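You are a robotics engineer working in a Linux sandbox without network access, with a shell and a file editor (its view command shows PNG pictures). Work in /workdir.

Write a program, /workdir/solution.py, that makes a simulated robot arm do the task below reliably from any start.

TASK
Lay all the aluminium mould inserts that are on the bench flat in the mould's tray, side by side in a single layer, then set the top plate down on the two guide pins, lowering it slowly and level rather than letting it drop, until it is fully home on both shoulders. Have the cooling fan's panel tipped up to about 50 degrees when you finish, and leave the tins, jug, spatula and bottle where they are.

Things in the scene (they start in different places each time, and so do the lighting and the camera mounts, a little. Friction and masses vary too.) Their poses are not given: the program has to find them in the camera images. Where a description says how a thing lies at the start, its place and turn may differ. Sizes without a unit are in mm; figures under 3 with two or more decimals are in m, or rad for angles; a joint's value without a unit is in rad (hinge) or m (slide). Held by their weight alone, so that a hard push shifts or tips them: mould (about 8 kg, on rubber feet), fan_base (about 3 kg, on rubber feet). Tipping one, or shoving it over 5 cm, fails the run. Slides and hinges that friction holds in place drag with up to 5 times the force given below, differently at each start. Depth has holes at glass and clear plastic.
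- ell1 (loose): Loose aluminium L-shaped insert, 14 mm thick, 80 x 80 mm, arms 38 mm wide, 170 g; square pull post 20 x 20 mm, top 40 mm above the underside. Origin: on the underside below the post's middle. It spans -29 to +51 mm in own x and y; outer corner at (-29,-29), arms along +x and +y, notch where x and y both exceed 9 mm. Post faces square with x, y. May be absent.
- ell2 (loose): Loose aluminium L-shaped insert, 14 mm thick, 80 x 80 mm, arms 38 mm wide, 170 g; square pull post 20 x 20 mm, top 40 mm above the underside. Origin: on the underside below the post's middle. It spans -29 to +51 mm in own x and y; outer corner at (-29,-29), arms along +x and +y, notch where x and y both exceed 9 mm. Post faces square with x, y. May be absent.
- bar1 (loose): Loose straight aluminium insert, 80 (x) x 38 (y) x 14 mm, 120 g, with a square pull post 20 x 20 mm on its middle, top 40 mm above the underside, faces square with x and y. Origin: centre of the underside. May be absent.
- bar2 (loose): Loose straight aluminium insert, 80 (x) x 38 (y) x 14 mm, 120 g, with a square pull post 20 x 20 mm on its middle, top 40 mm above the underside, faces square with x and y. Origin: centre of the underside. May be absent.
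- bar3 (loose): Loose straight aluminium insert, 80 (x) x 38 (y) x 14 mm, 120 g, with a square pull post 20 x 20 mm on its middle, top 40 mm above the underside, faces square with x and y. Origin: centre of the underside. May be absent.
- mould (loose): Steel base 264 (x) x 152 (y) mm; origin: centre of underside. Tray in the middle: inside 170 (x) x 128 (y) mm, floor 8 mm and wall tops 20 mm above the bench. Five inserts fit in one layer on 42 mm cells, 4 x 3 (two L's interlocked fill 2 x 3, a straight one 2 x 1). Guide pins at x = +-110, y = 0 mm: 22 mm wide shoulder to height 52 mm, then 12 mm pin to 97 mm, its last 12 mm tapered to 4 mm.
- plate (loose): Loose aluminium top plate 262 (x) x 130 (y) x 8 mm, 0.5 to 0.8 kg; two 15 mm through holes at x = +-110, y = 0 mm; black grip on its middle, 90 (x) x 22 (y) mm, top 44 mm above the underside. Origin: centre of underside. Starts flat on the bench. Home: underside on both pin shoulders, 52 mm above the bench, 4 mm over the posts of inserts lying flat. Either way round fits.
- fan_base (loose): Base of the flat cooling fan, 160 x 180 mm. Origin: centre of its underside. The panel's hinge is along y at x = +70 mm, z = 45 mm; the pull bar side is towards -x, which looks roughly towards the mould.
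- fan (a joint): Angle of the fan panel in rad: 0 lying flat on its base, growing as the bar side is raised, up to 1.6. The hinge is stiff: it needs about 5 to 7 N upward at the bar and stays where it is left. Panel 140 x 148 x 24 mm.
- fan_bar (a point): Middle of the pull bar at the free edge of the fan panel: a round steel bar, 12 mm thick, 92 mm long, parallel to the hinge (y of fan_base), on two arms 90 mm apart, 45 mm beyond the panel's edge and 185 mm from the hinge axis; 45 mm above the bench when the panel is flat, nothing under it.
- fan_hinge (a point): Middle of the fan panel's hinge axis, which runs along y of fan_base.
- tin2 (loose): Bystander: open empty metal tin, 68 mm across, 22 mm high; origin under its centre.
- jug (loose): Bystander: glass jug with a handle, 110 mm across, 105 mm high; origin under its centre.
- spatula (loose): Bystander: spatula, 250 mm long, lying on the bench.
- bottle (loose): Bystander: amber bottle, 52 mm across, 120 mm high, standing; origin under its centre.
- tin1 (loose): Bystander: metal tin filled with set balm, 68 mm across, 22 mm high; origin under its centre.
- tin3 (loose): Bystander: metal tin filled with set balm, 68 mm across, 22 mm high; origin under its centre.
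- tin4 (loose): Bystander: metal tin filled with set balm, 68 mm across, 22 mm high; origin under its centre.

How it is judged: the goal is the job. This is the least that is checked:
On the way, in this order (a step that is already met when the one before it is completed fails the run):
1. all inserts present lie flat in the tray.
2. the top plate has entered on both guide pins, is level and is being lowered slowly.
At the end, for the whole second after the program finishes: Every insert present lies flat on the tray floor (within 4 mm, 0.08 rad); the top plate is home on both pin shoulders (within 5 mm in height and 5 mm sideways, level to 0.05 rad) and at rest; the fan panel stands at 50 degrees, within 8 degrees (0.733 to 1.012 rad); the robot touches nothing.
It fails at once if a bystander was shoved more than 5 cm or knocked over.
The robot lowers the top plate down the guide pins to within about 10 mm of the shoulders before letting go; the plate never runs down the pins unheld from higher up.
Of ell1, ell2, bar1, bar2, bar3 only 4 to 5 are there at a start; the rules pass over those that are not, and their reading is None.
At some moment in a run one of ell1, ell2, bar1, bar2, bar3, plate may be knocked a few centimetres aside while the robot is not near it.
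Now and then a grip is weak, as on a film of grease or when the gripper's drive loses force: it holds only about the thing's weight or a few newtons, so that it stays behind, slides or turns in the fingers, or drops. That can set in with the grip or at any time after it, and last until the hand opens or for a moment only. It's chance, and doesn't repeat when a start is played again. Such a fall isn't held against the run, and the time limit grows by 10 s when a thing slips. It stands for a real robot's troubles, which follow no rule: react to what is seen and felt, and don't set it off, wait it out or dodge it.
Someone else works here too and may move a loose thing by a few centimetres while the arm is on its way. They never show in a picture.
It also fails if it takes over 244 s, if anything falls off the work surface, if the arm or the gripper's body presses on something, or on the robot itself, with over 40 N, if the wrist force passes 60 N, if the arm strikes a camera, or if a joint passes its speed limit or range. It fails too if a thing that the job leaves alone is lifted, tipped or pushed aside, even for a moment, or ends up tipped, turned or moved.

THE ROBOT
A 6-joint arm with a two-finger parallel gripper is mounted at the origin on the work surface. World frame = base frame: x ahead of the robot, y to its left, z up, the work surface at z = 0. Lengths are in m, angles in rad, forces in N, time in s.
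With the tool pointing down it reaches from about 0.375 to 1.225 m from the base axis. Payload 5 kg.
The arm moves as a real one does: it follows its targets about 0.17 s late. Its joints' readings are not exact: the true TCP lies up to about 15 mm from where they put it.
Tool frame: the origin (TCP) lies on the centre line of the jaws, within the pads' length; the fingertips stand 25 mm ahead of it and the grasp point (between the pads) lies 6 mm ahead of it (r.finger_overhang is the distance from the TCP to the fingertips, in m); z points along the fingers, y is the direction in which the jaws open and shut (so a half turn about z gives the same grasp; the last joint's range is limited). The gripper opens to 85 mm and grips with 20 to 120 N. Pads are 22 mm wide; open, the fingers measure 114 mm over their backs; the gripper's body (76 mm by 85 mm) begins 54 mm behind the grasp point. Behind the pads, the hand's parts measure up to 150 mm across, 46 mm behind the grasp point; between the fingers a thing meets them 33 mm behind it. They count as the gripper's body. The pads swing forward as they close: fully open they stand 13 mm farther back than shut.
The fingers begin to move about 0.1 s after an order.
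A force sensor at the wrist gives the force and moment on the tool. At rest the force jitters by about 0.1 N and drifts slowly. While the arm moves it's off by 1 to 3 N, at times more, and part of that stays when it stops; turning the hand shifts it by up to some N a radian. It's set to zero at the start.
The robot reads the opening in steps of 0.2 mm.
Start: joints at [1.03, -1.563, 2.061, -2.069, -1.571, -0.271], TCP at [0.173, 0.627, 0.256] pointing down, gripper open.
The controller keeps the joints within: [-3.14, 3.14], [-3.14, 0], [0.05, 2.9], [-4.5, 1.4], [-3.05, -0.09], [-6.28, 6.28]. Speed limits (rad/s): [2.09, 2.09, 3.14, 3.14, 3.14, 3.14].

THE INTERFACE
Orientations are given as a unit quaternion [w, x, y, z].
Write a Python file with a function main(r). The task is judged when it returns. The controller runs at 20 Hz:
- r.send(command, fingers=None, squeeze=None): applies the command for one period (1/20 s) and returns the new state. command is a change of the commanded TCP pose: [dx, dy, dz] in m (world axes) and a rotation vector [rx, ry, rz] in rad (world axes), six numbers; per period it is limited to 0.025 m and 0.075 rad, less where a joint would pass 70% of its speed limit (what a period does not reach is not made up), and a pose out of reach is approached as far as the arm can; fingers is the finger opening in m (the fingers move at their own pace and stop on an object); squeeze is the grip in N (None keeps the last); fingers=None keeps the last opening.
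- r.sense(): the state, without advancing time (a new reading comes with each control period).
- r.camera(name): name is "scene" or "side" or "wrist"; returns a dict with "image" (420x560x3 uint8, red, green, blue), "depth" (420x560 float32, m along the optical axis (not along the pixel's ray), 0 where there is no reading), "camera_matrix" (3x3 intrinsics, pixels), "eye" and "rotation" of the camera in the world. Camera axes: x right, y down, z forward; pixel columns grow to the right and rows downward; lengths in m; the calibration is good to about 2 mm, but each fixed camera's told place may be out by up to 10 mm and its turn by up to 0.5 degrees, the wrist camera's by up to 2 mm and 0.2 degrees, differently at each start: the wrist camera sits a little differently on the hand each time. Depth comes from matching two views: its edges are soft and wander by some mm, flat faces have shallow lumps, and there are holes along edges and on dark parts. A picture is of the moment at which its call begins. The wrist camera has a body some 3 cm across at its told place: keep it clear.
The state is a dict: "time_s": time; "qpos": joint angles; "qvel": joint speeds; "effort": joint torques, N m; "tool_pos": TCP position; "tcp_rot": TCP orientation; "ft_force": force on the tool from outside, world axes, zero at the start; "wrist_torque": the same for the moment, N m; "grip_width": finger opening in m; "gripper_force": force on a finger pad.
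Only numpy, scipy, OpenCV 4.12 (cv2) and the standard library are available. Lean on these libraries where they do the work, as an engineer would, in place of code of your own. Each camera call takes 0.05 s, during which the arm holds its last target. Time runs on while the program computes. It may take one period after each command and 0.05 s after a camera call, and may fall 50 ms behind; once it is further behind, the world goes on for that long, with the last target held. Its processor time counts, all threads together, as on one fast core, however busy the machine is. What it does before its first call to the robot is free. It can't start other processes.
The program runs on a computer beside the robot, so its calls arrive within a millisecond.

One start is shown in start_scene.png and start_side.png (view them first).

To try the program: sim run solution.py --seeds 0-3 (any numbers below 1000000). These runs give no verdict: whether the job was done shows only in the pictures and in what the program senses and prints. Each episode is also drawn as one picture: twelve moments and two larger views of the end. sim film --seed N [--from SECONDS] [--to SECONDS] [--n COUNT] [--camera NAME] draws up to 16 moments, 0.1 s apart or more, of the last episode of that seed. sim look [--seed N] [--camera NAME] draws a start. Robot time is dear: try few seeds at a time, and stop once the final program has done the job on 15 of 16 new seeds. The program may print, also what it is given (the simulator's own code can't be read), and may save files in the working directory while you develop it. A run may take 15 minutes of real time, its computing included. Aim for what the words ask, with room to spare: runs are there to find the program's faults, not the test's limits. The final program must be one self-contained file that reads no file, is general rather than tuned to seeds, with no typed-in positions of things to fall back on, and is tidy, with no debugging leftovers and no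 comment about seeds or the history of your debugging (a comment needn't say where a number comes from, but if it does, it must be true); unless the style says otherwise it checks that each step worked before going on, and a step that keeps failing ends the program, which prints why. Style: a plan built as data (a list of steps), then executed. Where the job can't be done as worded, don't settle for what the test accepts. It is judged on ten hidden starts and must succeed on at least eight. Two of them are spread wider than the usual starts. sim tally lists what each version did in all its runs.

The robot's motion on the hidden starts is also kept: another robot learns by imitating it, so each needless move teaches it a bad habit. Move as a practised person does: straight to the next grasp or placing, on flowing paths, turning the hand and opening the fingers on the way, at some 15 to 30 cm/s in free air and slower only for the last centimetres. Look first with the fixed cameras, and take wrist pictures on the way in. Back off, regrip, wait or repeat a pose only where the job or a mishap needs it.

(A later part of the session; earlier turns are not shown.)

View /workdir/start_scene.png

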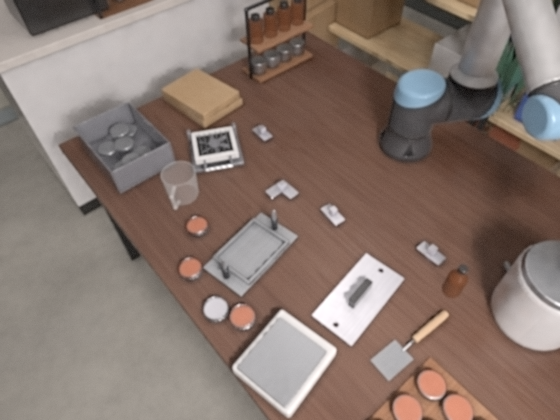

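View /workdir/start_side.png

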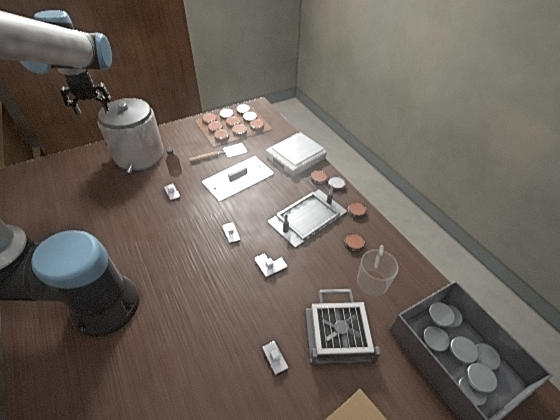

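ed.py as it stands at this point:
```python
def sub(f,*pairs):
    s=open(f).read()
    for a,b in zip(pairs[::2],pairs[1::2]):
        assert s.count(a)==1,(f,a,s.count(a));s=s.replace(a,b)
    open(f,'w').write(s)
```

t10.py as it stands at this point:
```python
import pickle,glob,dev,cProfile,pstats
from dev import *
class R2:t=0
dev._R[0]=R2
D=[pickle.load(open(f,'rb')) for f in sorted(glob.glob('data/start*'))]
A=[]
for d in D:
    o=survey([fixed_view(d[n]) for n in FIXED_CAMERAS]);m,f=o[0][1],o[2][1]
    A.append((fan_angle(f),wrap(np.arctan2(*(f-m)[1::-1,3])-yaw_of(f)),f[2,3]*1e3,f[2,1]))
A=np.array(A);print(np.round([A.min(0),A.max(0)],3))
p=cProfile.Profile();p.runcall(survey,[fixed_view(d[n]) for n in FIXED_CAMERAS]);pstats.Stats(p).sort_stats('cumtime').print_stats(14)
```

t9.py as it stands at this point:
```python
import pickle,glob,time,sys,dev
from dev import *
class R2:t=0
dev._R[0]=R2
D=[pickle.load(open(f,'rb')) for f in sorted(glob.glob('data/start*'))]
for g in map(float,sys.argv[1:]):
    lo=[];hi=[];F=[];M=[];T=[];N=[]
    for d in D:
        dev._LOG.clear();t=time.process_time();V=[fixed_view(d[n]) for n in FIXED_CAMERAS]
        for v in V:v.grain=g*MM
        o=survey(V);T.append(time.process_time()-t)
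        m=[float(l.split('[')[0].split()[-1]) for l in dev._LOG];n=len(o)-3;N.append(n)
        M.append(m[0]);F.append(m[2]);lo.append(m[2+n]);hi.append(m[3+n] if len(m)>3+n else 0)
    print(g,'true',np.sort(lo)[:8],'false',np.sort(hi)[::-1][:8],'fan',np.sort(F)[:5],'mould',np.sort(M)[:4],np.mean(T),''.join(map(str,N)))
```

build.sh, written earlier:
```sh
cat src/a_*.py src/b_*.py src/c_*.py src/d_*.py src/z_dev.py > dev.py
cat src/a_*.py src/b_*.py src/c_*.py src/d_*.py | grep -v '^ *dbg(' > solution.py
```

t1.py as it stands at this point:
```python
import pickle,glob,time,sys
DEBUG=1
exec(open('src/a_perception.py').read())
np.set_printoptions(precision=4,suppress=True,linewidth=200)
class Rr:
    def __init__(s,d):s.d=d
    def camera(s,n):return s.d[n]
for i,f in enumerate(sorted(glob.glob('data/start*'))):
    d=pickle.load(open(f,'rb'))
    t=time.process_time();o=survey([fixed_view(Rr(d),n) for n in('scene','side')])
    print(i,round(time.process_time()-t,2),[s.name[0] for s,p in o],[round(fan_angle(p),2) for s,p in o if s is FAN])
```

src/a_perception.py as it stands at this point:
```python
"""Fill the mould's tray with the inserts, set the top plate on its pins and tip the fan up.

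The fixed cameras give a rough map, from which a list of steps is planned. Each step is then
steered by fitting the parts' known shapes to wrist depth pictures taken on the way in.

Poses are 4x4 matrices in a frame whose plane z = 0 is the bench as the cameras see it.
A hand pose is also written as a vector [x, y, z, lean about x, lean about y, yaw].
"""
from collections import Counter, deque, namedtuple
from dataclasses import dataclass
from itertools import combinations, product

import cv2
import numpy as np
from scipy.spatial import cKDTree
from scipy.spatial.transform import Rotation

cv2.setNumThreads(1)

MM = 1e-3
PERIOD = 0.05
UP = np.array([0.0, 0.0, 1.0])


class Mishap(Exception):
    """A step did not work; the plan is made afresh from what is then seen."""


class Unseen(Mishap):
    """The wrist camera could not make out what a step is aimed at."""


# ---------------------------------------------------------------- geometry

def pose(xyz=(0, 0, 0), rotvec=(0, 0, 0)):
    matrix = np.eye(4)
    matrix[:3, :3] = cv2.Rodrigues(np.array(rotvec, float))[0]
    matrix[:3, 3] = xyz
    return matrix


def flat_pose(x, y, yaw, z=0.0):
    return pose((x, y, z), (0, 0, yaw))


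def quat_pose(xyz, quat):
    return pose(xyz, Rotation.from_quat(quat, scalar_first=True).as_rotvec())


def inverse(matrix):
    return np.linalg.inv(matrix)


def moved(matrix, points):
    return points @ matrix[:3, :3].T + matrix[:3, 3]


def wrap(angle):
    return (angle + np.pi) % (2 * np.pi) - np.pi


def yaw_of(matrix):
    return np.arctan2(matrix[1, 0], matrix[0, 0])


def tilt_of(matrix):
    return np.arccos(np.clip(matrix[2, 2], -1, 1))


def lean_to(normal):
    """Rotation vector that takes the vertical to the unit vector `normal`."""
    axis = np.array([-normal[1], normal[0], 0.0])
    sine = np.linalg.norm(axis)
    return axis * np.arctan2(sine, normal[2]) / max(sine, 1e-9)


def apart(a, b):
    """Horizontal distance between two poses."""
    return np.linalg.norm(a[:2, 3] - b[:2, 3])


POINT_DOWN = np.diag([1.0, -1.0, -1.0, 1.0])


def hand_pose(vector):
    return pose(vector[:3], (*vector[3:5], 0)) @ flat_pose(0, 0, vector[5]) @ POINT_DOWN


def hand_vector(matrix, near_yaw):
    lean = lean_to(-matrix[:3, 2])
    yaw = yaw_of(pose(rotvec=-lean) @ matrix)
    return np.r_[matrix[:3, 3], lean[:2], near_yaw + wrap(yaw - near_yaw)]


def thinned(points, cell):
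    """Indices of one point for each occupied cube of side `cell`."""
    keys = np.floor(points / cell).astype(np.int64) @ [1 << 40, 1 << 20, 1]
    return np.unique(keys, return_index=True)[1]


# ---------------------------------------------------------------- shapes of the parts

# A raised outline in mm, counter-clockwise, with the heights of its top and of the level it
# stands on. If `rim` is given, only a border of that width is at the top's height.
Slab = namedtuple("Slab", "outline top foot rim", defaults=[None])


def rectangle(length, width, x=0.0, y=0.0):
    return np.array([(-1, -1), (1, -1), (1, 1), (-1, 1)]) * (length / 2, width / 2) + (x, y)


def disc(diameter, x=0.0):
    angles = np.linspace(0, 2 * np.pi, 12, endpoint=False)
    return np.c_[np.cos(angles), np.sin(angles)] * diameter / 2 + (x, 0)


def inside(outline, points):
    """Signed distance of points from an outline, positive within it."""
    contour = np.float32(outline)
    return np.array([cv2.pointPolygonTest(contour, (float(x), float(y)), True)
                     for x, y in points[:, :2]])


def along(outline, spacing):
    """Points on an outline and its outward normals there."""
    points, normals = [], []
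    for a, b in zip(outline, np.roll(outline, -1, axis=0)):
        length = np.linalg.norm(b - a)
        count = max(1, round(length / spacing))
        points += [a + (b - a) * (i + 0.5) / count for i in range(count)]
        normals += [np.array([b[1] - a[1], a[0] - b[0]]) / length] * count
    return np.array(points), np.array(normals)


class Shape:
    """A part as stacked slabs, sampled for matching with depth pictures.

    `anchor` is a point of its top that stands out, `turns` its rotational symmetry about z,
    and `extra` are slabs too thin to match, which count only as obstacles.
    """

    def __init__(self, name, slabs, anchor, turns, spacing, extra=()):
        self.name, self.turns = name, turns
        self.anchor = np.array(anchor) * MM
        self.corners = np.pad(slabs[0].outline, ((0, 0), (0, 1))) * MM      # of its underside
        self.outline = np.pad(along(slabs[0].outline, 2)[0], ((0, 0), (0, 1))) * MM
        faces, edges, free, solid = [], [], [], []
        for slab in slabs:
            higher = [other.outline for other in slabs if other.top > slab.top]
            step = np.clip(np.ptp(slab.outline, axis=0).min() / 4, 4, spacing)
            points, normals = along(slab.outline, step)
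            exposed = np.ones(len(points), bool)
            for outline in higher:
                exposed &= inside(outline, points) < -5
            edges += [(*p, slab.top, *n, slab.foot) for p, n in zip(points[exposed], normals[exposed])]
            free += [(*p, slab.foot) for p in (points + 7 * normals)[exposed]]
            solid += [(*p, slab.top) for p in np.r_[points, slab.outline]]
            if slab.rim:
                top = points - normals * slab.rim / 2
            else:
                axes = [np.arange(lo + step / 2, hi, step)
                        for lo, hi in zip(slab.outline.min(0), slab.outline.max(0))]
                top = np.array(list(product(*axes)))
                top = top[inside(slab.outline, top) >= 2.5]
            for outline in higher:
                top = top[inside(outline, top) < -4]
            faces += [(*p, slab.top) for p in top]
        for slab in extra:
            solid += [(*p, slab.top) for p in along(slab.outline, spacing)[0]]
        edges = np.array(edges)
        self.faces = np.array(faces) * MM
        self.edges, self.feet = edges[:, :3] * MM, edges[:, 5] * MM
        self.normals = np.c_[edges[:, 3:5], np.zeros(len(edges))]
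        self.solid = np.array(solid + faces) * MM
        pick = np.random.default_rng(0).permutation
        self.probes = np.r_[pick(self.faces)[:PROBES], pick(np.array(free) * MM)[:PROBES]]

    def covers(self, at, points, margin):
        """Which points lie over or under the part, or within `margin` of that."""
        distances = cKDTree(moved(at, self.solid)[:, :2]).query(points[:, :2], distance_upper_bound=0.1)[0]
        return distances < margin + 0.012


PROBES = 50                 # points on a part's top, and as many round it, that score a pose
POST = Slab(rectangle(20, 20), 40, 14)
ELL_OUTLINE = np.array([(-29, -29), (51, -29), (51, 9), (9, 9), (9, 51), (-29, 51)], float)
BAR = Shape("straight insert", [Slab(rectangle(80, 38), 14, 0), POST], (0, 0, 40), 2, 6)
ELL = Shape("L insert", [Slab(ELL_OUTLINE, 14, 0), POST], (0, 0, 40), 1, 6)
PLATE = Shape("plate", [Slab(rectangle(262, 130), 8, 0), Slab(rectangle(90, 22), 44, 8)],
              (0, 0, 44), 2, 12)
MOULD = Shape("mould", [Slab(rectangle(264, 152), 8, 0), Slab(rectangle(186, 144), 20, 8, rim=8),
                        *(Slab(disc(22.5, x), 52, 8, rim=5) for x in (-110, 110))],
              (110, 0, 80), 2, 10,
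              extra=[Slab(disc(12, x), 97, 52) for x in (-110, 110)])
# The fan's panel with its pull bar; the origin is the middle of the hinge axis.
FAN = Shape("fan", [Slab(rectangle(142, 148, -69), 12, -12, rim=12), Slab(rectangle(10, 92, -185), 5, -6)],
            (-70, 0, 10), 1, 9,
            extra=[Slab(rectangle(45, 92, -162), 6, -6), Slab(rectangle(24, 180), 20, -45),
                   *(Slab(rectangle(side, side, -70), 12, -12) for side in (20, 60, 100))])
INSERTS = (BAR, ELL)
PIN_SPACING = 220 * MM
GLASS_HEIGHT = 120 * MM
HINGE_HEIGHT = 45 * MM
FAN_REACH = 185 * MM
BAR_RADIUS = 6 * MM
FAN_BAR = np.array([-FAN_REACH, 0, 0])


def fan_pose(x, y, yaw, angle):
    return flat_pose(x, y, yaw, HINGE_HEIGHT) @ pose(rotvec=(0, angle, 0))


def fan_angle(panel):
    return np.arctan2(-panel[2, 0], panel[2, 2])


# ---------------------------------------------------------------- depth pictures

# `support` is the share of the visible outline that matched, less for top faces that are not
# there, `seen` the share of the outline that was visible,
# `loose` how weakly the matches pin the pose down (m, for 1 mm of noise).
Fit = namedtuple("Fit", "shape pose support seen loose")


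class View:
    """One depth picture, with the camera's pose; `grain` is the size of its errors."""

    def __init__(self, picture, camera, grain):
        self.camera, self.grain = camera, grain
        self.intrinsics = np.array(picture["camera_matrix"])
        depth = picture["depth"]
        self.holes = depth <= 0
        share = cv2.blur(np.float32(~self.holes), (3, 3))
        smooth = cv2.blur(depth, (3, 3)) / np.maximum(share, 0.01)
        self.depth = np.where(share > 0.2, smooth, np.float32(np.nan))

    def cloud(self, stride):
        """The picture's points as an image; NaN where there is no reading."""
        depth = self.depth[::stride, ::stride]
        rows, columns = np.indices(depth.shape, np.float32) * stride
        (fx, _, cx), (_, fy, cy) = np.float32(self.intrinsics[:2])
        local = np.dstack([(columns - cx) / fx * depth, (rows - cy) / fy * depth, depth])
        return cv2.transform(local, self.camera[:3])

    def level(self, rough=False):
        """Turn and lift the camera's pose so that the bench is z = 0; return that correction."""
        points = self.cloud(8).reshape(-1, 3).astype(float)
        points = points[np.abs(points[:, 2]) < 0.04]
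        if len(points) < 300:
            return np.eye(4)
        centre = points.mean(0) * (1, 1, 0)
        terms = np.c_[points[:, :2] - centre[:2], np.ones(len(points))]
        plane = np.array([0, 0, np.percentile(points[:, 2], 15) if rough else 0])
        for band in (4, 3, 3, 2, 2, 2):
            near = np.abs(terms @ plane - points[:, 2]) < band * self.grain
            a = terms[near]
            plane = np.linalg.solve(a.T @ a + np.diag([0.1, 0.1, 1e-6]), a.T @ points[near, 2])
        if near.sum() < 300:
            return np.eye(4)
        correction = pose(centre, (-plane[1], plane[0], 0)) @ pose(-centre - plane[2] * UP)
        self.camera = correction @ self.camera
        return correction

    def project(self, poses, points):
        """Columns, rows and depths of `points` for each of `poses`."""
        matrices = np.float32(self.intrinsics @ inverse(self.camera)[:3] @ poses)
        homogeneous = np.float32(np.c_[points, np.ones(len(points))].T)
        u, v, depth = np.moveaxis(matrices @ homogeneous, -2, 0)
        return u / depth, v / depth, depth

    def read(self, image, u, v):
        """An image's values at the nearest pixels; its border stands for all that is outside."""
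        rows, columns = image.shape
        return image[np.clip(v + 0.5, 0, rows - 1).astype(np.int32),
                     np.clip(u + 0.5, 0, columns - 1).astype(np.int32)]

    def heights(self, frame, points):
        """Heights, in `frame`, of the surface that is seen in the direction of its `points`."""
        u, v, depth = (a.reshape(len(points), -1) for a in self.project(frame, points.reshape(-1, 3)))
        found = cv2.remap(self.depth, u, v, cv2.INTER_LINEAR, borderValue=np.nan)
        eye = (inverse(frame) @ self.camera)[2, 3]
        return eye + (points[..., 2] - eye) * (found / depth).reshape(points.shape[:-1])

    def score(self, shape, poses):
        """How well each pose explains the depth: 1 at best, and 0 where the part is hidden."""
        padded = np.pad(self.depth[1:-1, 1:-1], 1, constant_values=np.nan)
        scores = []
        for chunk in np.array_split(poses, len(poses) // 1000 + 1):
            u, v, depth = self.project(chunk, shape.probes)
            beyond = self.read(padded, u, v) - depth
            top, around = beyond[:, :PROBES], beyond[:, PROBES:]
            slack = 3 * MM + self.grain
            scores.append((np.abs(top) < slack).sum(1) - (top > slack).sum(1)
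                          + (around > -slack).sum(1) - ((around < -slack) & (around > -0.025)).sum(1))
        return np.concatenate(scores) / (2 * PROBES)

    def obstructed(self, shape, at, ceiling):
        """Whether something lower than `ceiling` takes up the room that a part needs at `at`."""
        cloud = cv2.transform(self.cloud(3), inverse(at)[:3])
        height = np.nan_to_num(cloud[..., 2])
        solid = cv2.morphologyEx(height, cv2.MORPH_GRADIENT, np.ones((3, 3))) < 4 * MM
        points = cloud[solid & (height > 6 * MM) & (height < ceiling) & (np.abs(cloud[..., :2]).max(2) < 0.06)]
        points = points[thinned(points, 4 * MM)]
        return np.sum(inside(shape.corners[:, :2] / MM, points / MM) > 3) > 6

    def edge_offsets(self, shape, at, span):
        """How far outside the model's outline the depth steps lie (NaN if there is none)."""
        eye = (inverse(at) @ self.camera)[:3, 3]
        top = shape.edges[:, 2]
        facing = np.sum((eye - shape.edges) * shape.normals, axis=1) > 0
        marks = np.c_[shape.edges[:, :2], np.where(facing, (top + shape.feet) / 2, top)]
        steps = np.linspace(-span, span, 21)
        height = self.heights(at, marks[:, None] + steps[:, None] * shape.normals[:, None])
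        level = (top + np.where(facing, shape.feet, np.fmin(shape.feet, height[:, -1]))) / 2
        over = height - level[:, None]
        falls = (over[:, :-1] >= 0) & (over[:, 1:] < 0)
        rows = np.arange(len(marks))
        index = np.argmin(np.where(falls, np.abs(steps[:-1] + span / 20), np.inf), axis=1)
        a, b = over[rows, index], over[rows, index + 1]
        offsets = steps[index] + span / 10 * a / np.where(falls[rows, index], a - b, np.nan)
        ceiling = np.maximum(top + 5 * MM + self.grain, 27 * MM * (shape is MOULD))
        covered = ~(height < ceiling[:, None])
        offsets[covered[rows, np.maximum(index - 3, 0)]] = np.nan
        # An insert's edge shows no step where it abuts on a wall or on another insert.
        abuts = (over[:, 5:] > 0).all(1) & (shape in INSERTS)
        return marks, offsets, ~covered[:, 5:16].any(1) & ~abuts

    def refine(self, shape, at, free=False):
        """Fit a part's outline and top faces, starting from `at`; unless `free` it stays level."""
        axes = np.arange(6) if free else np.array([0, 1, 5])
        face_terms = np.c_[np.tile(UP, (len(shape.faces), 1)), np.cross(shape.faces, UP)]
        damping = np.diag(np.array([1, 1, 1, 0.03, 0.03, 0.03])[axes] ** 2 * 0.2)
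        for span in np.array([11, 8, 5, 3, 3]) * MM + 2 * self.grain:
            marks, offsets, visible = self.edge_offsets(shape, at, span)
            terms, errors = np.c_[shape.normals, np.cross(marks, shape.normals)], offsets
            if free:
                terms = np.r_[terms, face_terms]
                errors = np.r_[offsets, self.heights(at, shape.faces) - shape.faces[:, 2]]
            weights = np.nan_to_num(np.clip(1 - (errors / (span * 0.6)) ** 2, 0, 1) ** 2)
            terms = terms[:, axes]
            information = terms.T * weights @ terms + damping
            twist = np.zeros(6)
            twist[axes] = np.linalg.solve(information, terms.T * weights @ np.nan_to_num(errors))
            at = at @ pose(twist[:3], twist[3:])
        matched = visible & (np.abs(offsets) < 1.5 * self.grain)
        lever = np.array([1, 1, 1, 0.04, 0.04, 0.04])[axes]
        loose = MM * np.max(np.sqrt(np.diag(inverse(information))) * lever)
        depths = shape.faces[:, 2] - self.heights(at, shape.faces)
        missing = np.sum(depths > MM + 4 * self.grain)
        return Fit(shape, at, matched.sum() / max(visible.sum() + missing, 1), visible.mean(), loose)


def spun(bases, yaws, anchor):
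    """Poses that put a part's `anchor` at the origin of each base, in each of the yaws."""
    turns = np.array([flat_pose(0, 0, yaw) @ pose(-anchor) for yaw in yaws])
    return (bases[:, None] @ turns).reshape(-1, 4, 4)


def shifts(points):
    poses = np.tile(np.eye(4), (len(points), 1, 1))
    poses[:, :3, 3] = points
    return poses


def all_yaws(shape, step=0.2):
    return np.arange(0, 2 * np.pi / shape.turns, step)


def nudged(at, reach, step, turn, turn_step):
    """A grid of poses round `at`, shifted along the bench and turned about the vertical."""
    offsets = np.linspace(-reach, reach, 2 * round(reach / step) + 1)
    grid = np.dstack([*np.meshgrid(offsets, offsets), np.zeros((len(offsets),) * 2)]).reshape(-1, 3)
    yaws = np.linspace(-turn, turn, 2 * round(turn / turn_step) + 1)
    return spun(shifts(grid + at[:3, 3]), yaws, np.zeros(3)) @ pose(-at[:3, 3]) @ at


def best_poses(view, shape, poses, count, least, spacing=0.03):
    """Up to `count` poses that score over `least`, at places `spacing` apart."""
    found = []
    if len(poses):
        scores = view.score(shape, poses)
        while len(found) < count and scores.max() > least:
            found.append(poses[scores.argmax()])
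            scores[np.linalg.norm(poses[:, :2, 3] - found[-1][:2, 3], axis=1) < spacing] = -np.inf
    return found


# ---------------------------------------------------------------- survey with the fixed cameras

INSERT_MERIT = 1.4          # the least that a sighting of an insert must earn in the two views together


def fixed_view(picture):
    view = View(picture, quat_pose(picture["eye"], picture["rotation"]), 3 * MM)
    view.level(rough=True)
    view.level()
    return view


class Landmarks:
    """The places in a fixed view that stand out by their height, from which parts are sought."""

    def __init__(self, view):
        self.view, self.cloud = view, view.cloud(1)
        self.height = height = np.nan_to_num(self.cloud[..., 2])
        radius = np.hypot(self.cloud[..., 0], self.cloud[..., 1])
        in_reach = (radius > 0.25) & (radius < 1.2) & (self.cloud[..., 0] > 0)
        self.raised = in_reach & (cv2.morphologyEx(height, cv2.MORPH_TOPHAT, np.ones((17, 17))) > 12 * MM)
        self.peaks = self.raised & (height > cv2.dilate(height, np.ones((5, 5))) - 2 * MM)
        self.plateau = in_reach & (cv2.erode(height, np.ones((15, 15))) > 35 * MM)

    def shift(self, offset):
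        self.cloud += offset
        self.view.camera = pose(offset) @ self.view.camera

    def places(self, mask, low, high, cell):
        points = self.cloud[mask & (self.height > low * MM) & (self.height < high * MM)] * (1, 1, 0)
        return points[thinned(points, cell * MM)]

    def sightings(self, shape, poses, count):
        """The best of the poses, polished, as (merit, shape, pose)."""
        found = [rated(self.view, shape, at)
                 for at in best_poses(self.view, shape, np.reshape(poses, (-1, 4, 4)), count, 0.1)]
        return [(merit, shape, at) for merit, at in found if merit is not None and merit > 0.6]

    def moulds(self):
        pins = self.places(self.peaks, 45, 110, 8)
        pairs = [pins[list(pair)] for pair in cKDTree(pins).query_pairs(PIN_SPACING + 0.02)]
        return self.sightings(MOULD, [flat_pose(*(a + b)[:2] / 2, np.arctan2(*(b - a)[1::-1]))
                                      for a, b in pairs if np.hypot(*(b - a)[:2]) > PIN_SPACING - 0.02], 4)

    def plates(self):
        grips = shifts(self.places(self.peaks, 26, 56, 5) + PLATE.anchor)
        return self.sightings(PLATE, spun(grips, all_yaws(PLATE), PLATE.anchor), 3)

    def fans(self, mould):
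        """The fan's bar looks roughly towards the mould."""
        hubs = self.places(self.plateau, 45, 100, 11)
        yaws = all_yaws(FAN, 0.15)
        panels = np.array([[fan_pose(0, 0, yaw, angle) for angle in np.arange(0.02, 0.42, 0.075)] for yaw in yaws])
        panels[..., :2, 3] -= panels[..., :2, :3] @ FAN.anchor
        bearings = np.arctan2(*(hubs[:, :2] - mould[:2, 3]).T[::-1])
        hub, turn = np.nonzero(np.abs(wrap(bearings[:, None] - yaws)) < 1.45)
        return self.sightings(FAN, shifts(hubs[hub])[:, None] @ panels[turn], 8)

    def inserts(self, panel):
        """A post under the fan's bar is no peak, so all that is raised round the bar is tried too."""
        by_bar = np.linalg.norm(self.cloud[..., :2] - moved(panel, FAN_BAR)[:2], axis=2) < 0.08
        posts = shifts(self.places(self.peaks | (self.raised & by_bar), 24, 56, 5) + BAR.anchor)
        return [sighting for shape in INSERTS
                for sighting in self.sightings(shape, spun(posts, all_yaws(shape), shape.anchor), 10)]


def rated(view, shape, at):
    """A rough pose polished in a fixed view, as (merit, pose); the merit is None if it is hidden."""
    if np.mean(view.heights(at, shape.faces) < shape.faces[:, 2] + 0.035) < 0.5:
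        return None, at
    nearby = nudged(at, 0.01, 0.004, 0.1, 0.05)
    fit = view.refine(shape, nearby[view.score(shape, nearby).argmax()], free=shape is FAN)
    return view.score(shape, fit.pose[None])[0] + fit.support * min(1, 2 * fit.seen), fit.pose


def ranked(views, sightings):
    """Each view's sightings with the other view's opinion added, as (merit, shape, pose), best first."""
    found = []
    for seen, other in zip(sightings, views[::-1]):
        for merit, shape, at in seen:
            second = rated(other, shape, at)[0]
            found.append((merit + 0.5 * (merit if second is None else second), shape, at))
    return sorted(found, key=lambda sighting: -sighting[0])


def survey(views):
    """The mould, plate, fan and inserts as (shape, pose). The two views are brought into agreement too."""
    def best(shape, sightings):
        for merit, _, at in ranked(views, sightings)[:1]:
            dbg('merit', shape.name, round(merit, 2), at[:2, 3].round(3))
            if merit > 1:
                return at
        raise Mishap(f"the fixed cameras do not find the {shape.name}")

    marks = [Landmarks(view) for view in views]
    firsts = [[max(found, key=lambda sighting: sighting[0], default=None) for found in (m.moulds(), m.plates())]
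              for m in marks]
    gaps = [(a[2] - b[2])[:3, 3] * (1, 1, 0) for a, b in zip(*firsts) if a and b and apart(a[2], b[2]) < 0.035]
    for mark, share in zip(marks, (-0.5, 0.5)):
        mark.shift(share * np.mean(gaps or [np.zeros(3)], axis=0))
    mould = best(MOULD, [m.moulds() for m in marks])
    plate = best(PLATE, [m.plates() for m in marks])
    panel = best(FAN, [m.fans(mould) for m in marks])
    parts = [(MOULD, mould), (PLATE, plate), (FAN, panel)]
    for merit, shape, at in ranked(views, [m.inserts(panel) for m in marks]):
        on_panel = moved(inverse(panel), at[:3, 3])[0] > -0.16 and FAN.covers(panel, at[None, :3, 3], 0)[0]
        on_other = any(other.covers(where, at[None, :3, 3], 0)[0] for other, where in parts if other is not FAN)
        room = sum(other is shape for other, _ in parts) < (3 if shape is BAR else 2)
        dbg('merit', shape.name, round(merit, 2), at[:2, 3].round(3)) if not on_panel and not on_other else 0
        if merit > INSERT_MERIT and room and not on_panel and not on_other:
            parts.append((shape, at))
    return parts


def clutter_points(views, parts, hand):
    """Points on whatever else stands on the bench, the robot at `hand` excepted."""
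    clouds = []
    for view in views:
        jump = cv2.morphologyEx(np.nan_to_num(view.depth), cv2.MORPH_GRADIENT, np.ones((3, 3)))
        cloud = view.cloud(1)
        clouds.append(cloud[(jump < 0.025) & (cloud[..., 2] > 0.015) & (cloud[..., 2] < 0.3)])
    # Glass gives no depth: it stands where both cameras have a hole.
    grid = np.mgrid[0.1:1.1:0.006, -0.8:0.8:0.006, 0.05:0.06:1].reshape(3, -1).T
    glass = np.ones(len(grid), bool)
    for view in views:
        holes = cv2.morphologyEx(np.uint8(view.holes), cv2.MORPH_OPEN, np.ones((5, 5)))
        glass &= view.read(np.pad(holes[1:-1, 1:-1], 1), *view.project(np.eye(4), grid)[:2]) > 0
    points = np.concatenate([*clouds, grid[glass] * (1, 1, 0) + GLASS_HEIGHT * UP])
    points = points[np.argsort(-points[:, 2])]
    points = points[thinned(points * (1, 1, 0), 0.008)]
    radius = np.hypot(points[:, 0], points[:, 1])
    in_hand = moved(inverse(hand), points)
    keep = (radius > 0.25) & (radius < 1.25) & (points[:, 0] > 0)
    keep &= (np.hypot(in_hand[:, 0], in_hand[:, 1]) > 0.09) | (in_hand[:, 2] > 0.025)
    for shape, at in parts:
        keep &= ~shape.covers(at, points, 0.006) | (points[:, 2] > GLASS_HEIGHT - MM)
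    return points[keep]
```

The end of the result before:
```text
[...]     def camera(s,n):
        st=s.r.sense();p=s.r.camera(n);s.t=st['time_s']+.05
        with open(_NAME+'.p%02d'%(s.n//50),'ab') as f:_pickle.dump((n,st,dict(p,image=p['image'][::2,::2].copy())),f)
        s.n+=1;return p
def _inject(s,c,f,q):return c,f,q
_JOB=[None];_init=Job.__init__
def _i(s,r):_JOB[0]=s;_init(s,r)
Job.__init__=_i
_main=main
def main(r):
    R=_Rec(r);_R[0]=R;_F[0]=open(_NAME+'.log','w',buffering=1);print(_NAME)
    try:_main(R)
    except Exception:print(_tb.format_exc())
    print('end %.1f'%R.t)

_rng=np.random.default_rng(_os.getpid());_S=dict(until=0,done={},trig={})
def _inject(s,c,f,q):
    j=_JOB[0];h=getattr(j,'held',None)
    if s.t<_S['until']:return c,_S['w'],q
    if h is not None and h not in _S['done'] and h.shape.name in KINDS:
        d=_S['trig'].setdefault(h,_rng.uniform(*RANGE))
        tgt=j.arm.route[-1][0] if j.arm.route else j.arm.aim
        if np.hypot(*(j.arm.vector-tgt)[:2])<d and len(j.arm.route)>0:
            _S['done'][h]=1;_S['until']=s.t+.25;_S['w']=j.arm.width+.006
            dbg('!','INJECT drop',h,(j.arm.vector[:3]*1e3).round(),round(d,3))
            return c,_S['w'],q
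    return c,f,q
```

```bash
cd /workdir && python - <<'E'
from ed import sub
sub('src/a_perception.py','''        pairs = [pins[list(pair)] for pair in cKDTree(pins).query_pairs(PIN_SPACING + 0.02)]
        return self.sightings(MOULD, [flat_pose(*(a + b)[:2] / 2, np.arctan2(*(b - a)[1::-1]))
                                      for a, b in pairs if np.hypot(*(b - a)[:2]) > PIN_SPACING - 0.02], 4)
''','''        a, b = pins[cKDTree(pins).query_pairs(PIN_SPACING + 0.02, output_type="ndarray").T]
        spaced = np.linalg.norm(b - a, axis=1) > PIN_SPACING - 0.02
        if not spaced.any():
            return []
        poses = shifts((a + b)[spaced] / 2)
        poses[:, :3, :3] = Rotation.from_euler("z", np.arctan2(*(b - a)[spaced].T[1::-1])[:, None]).as_matrix()
        return self.sightings(MOULD, poses, 4)
''')
E
sh build.sh; python t10.py 2>&1 | tail -30; python t9.py 3 | tail
```

```text
[[-0.025 -0.99  43.316 -0.032]
 [ 0.183  0.636 45.744  0.017]]
         370189 function calls (370171 primitive calls) in 0.623 seconds

   Ordered by: cumulative time
   List reduced from 264 to 14 due to restriction <14>

   ncalls  tottime  percall  cumtime  percall filename:lineno(function)
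        1    0.000    0.000    0.623    0.623 /workdir/dev.py:477(survey)
       14    0.000    0.000    0.475    0.034 /workdir/dev.py:420(sightings)
      119    0.002    0.000    0.344    0.003 /workdir/dev.py:458(rated)
      112    0.016    0.000    0.246    0.002 /workdir/dev.py:328(refine)
      238    0.022    0.000    0.244    0.001 /workdir/dev.py:284(score)
       14    0.010    0.001    0.213    0.015 /workdir/dev.py:377(best_poses)
        2    0.004    0.002    0.189    0.094 /workdir/dev.py:450(inserts)
        2    0.006    0.003    0.177    0.088 /workdir/dev.py:440(fans)
     1290    0.085    0.000    0.139    0.000 /workdir/dev.py:264(project)
      560    0.050    0.000    0.135    0.000 /workdir/dev.py:306(edge_offsets)
        4    0.006    0.001    0.089    0.022 /workdir/dev.py:426(moulds)
      394    0.075    0.000    0.086    0.000 /workdir/dev.py:271(read)
        4    0.000    0.000    0.083    0.021 /workdir/dev.py:467(ranked)
      896    0.009    0.000    0.079    0.000 /workdir/dev.py:277(heights)


3.0 true [1.59 1.6  1.62 1.62 1.65 1.69 1.7  1.71] false [1.21 1.21 1.2  1.19 1.11 1.11 1.01 1.01] fan [1.77 1.91 1.97 1.98 1.99] mould [1.64 1.67 1.68 1.7 ] 0.5912854133269232 5555455545454544455445544545445545455454545544555554
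```

```bash
cd /workdir && cat t3.py; ls data | head -60; python t3.py 2>&1 | tail -60
```

```text
import pickle,glob,time,sys
import dev
from dev import *
np.set_printoptions(precision=3,suppress=True,linewidth=200)
class Rr:
    t=0
    def __init__(s,d):s.d=d
    def camera(s,n):return s.d[n]
    def sense(s):return s.d['s']
ims=[]
for i,f in enumerate(sorted(glob.glob('data/start*'))):
    d=pickle.load(open(f,'rb'));dev._R[0]=Rr(d);dev._LOG.clear()
    try:
        t=time.process_time();j=Job(Rr(d));t1=time.process_time();p=make_plan(j.scene,j.arm.aim);t2=time.process_time()
    except Mishap as e:print(i,'FAIL',e,dev._LOG);continue
    print(i,np.diff([t,t1,t2]).round(2),' '.join('%s%d%s:%d'%(str(s.thing)[0],s.how.quarter,'(%d)'%(s.how.shift*1e3) if s.how.shift else '',1e3*clearance(grasp_pose(s.thing,s.how),hand_boxes(HOLDS[s.thing.shape].opening),j.scene.obstacles(s.thing))) for s in p if s.action=='pick'),'|',' '.join(l.split()[2][0]+l.split('[')[0].split()[-1] for l in dev._LOG if 'merit' in l))
p2.pkl
p3.pkl
start_11894_888.pkl
start_11896_889.pkl
start_11995_1379.pkl
start_11996_1381.pkl
start_11997_1377.pkl
start_11998_1380.pkl
start_12043_2301.pkl
start_12046_2303.pkl
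start_12046_2307.pkl
start_12046_2310.pkl
start_12081_3225.pkl
start_12084_3228.pkl
start_32761_8052.pkl
start_32762_8053.pkl
start_32762_8054.pkl
start_32762_8055.pkl
start_32809_8983.pkl
start_32812_8977.pkl
start_32812_8986.pkl
start_32815_8979.pkl
start_32858_9901.pkl
start_32861_9906.pkl
start_32862_9904.pkl
start_32865_9910.pkl
start_32912_10826.pkl
start_32912_10829.pkl
start_32916_10832.pkl
start_32922_10835.pkl
start_32961_11753.pkl
start_32964_11750.pkl
start_32964_11756.pkl
start_32975_11759.pkl
start_33012_12628.pkl
start_33015_12679.pkl
start_33016_12682.pkl
start_33032_12685.pkl
start_33069_13551.pkl
start_33069_13567.pkl
start_33069_13582.pkl
start_33091_13609.pkl
start_33125_14450.pkl
start_33125_14455.pkl
start_33125_14460.pkl
start_33149_14535.pkl
start_33180_15335.pkl
start_33180_15350.pkl
start_33184_15361.pkl
start_33203_15512.pkl
start_33233_16247.pkl
start_33236_16284.pkl
start_33239_16330.pkl
start_33256_16406.pkl
0 [0.68 0.26] s1:22 s1:46 L2:39 L1:34 s0:70 p2:54 f3:62 | m1.95 p2.2 f2.22 L2.28 s2.26 L2.25 s2.15 s1.82 s1.01
1 [0.67 0.29] f1:18 s3:59 s3:69 L3:79 L1:42 s2:14 p2:76 | m1.64 p2.34 f1.77 s2.12 L2.09 L2.06 s2.04 s1.62 s0.82
2 [0.68 0.26] s3:22 L3:46 s3:36 L0:46 s1:47 p2:67 f3:85 | m1.86 p2.38 f2.22 s2.24 L2.22 s2.14 L2.13 s2.04 s0.75
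3 [0.64 0.26] L1:58 s3:43 s3:46 L2:33 s2:61 p0:67 f1:98 | m1.89 p2.37 f2.2 L2.2 s2.18 s2.03 s1.99 L1.98 s1.19 s0.78 L0.66
4 [0.62 0.21] L3:44 s1:38 s1:38 s1:78 p2:43 f3:58 | m1.97 p2.31 f2.24 s2.3 s2.08 L2.02 s1.87 s0.81 s0.7
5 [0.58 0.24] s1:57 L1:85 s1:32 L0:45 s0:29 p0:54 f3:33 | m1.93 p2.12 f2.21 s2.43 L2.05 L1.98 s1.97 s1.95 L0.85 s0.8 s0.78
6 [0.61 0.24] s1:37 s1:56 s1:22 L0:31 L2:80 p0:73 f1:38 | m1.86 p2.25 f2.22 L2.16 L2.02 s1.97 s1.92 s1.73
7 [0.59 0.23] f1(-13):25 s3:32 s1:0 L0:46 L3:46 s2:55 p2:76 | m1.87 p2.38 f2.19 L2.17 s2.15 L2.06 s1.83 s1.73 s0.89 L0.74 s0.72
8 [0.55 0.21] s3:22 s1:31 s3:86 L2:49 f3(-26):21 p0:77 | m1.77 p2.25 f2.16 L2.06 s1.91 s1.77 s1.76 s1.01 s0.88 s0.78
9 [0.57 0.24] s3:64 L1:60 L3:47 s1:13 s1:8 p0:78 f3:75 | m1.95 p2.19 f2.17 L2.44 s2.11 s2.09 L2.08 s1.83 s0.87 s0.65
10 [0.57 0.21] L3:22 s3:57 s3:42 s0:43 p0:75 f3:82 | m1.86 p2.13 f2.28 s2.3 L2.19 s1.84 s1.82 s0.76
11 [0.59 0.23] s1:22 s1:22 s1:86 L0:62 L3:48 p2:86 f1:54 | m1.78 p2.07 f2.36 s2.36 s2.13 L2.11 L2.02 s2.01 s0.72
12 [0.55 0.2 ] L3:59 s1:51 s1:46 L3:46 p0:87 f1:63 | m1.93 p2.19 f2.25 s2.33 L2.12 L2.05 s2.01
13 [0.58 0.22] f1:27 L2:2 s1:21 s1:43 L0:64 s1:72 p0:65 | m1.86 p2.24 f2.22 s2.18 L2.11 s2.07 L2.07 s1.69 s0.86 s0.82
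14 [0.58 0.21] s3:65 L3:71 s1:31 L0:18 p0:91 f3:45 | m1.79 p2.18 f2.03 L2.16 s2.1 L1.9 s1.7 s0.86 s0.84 s0.84
15 [0.59 0.2 ] L1:46 s3:43 s3:46 L3:55 p0:73 f3:41 | m1.94 p2.18 f2.29 L1.94 s1.92 L1.85 s1.73 s0.87 s0.82
16 [0.61 0.21] L0:80 s3:72 s3:16 L2:27 p2:72 f1:25 | m1.74 p2.24 f2.21 L2.19 s2.11 L1.97 s1.93 s0.77
17 [0.6  0.24] L1:22 s3:53 s1:32 L0:40 s2:17 p0:76 f3:13 | m1.75 p2.31 f2.44 s2.39 L2.1 L1.94 s1.94 s1.93 s0.8 s0.78 s0.78
18 [0.61 0.23] L0:68 s1:42 s1:26 L0:38 s3:71 p0:44 f1:66 | m1.89 p2.21 f2.2 L2.14 s2.1 s2.04 L1.87 s1.77 s0.91 s0.8
19 [0.6  0.23] L0:22 s1:40 s1:43 L1:37 p2:100 f1:38 | m1.87 p2.19 f2.11 s2.13 L1.98 s1.83 L1.71 L0.86 s0.85 s0.8
20 [0.6  0.22] s3:58 s3:50 L1:54 s0:48 p0:52 f3:87 | m1.95 p2.23 f2.31 s2.12 s1.96 L1.89 s1.82 s0.92 s0.9
21 [0.65 0.26] s1:76 s1:46 s3:46 L3:58 L2:68 p0:64 f3:62 | m1.7 p2.17 f2.2 L2.3 L2.26 s2.11 s2.02 s1.81
22 [0.63 0.26] L1:48 s3:46 s3:48 L3:57 s0:54 p2:60 f1:34 | m1.85 p2.17 f2.29 L2.26 s2.17 L2.14 s2.07 s1.99 s1.0 s0.85 s0.84
23 [0.6  0.22] s1:22 s3:22 s1:35 L0:58 p2:72 f1:59 | m1.98 p2.38 f2.27 s2.17 L2.14 s2.01 s1.84 s0.98 s0.73
24 [0.62 0.22] L2:72 s3:40 s3:35 s3:22 p0:74 f1:51 | m1.98 p2.33 f2.2 s2.25 s2.1 L2.07 s2.04 s0.79
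25 [0.61 0.25] f3:65 s1:43 s1:46 L1:62 L2:22 s2:45 p2:55 | m1.85 p2.29 f2.22 s2.23 L2.12 L2.06 s2.04 s1.81 L1.11 s0.77 s0.72
26 [0.64 0.23] L2:41 s3:36 s3:56 s2:63 p2:47 f3:37 | m1.67 p2.16 f2.03 s2.28 L2.19 s2.07 s1.82 s0.94 s0.84 s0.82
27 [0.69 0.26] f1:34 s3:59 L0:0 s3:38 L2:35 s3:46 p2:84 | m1.91 p2.21 f2.29 s2.19 L2.19 s2.03 s1.84 L1.82
28 [0.61 0.23] s3:11 s3:47 s3:40 L2:46 p2:69 f3:73 | m2.01 p2.25 f2.12 L2.14 s1.86 s1.81 s1.6 s0.92
29 [0.65 0.23] L2:100 s1:61 s1:24 L1:24 p2:90 f1:44 | m1.92 p2.28 f2.15 s2.1 s2.09 L2.03 L1.98 L0.91 s0.75
30 [0.62 0.23] s1:38 s1:42 s1:37 L1:50 L2:43 p0:75 f3:48 | m1.81 p2.26 f2.18 s2.17 L2.14 s2.12 s2.09 L2.0 s0.73 s0.72 s0.7
31 [0.6  0.24] s1:43 L2:37 s1:41 L3:62 s2:64 p2:72 f1:45 | m1.87 p2.33 f2.23 s2.37 L2.02 L1.95 s1.92 s1.74 s0.97 s0.74
32 [0.66 0.21] f1:40 s3:8 L1:40 s3:11 L1:46 p2:94 | m1.73 p2.24 f2.14 L2.2 s2.17 s2.12 L2.09 s0.83 s0.8 s0.74
33 [0.59 0.23] s3:12 L3:33 s1:66 L1:44 s2:44 p0:66 f3:47 | m1.98 p2.22 f2.24 L2.34 L2.09 s1.97 s1.8 s1.78 s0.96 s0.85
34 [0.58 0.2 ] L0:90 s1:37 s1:46 s1:52 p2:69 f3:100 | m1.78 p2.11 f2.25 s2.21 L2.14 s2.09 s1.9 s0.73
35 [0.58 0.23] f1(-26):7 s3:0 L1:73 s3:64 L3:77 s3:27 p2:100 | m2.05 p2.22 f2.18 s2.16 L2.15 L2.0 s1.75 s1.62 s0.94 s0.79
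36 [0.57 0.23] s3:22 s1:97 L2:26 L0:32 s0:14 p2:73 f1:43 | m1.86 p2.24 f1.99 L2.33 L2.13 s2.06 s1.93 s1.72 s0.97 s0.87 s0.68
37 [0.58 0.22] f1:33 s3:63 s1:32 s3:66 L3:41 p2:60 | m1.88 p2.32 f2.17 s2.37 s2.0 s1.98 L1.92 s1.11 s0.91 s0.9
38 [0.62 0.24] s3:57 s1:49 L0:73 L2:19 s2:24 p2:100 f1:41 | m1.9 p2.15 f2.13 L2.42 s2.18 s2.09 L1.99 s1.89 s0.91 s0.76 s0.76
39 [0.59 0.23] L3:93 s1:19 s1:28 s0:30 p2:31 f3:45 | m1.96 p2.29 f2.13 s2.32 s2.28 L2.26 s1.82 s0.92 s0.92
40 [0.6  0.23] f1(-26):17 L1:74 s3:46 s1:46 L1:41 s2:0 p0:85 | m1.9 p2.31 f1.97 L2.47 L2.09 s2.04 s1.85 s1.73 s0.79
41 [0.58 0.2 ] L1:66 s3:28 s3:71 L1:49 p2:48 f3:59 | m1.7 p2.36 f2.11 s2.26 L2.01 s1.9 L1.78 s0.9 s0.89 s0.75
42 [0.61 0.25] L3:65 s1:45 s1:85 L0:48 s2:42 p0:44 f1:24 | m1.88 p2.09 f2.03 s2.38 L2.33 s2.01 L1.95 s1.91 s0.9 s0.83
43 [0.6  0.23] s1:25 s3:51 s1:69 L1:94 L3:43 p2:72 f1:50 | m1.9 p2.27 f2.18 L2.2 s2.11 L2.1 s1.84 s1.71 s0.83 s0.8 L0.74
44 [0.59 0.2 ] f1:64 L1:46 s3:82 s1:26 s2:20 p2:74 | m1.68 p2.4 f2.29 L2.15 s2.14 s2.09 s1.65 s0.9 s0.79
45 [0.61 0.2 ] L3:46 s1:46 s3:45 L2:44 p2:93 f1:58 | m2.04 p2.19 f2.34 L2.34 L2.33 s2.09 s2.04
46 [0.63 0.24] L1:51 s1:21 s1:36 L2:60 s2:22 p0:95 f1:90 | m1.96 p2.31 f2.33 L2.23 s2.08 s2.02 L1.92 s1.8 s0.87 s0.81
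47 [0.62 0.27] f1:15 s3:26 s3:46 s1:45 L3:39 L0:45 p0:51 | m1.85 p2.19 f1.91 L2.13 s2.05 s1.98 s1.83 L1.77 s0.89 s0.82 s0.75
48 [0.6  0.24] s1:55 s3:66 L2:57 L1:59 s2:67 p0:98 f3(26):18 | m1.74 p2.29 f2.02 L2.32 s2.28 s1.99 L1.97 s1.72 L1.2 s0.83 s0.77 s0.71
49 [0.64 0.25] f1:45 s3:85 s3:48 L3:48 L3:50 s0:51 p0:60 | m1.95 p2.43 f2.09 s2.12 s1.99 s1.96 L1.83 L1.75 s0.84 s0.76
50 [0.62 0.25] s3:8 s3:26 L2:55 s0:76 L0:34 p0:73 f3:52 | m1.79 p2.2 f2.12 s2.23 L2.19 s2.12 L1.83 s1.59 s1.21
51 [0.59 0.21] s1:84 s3:19 L2:100 s0:54 p0:71 f1:51 | m1.95 p2.16 f1.98 L2.23 s2.13 s1.9 s1.88 s1.21 s0.9
```

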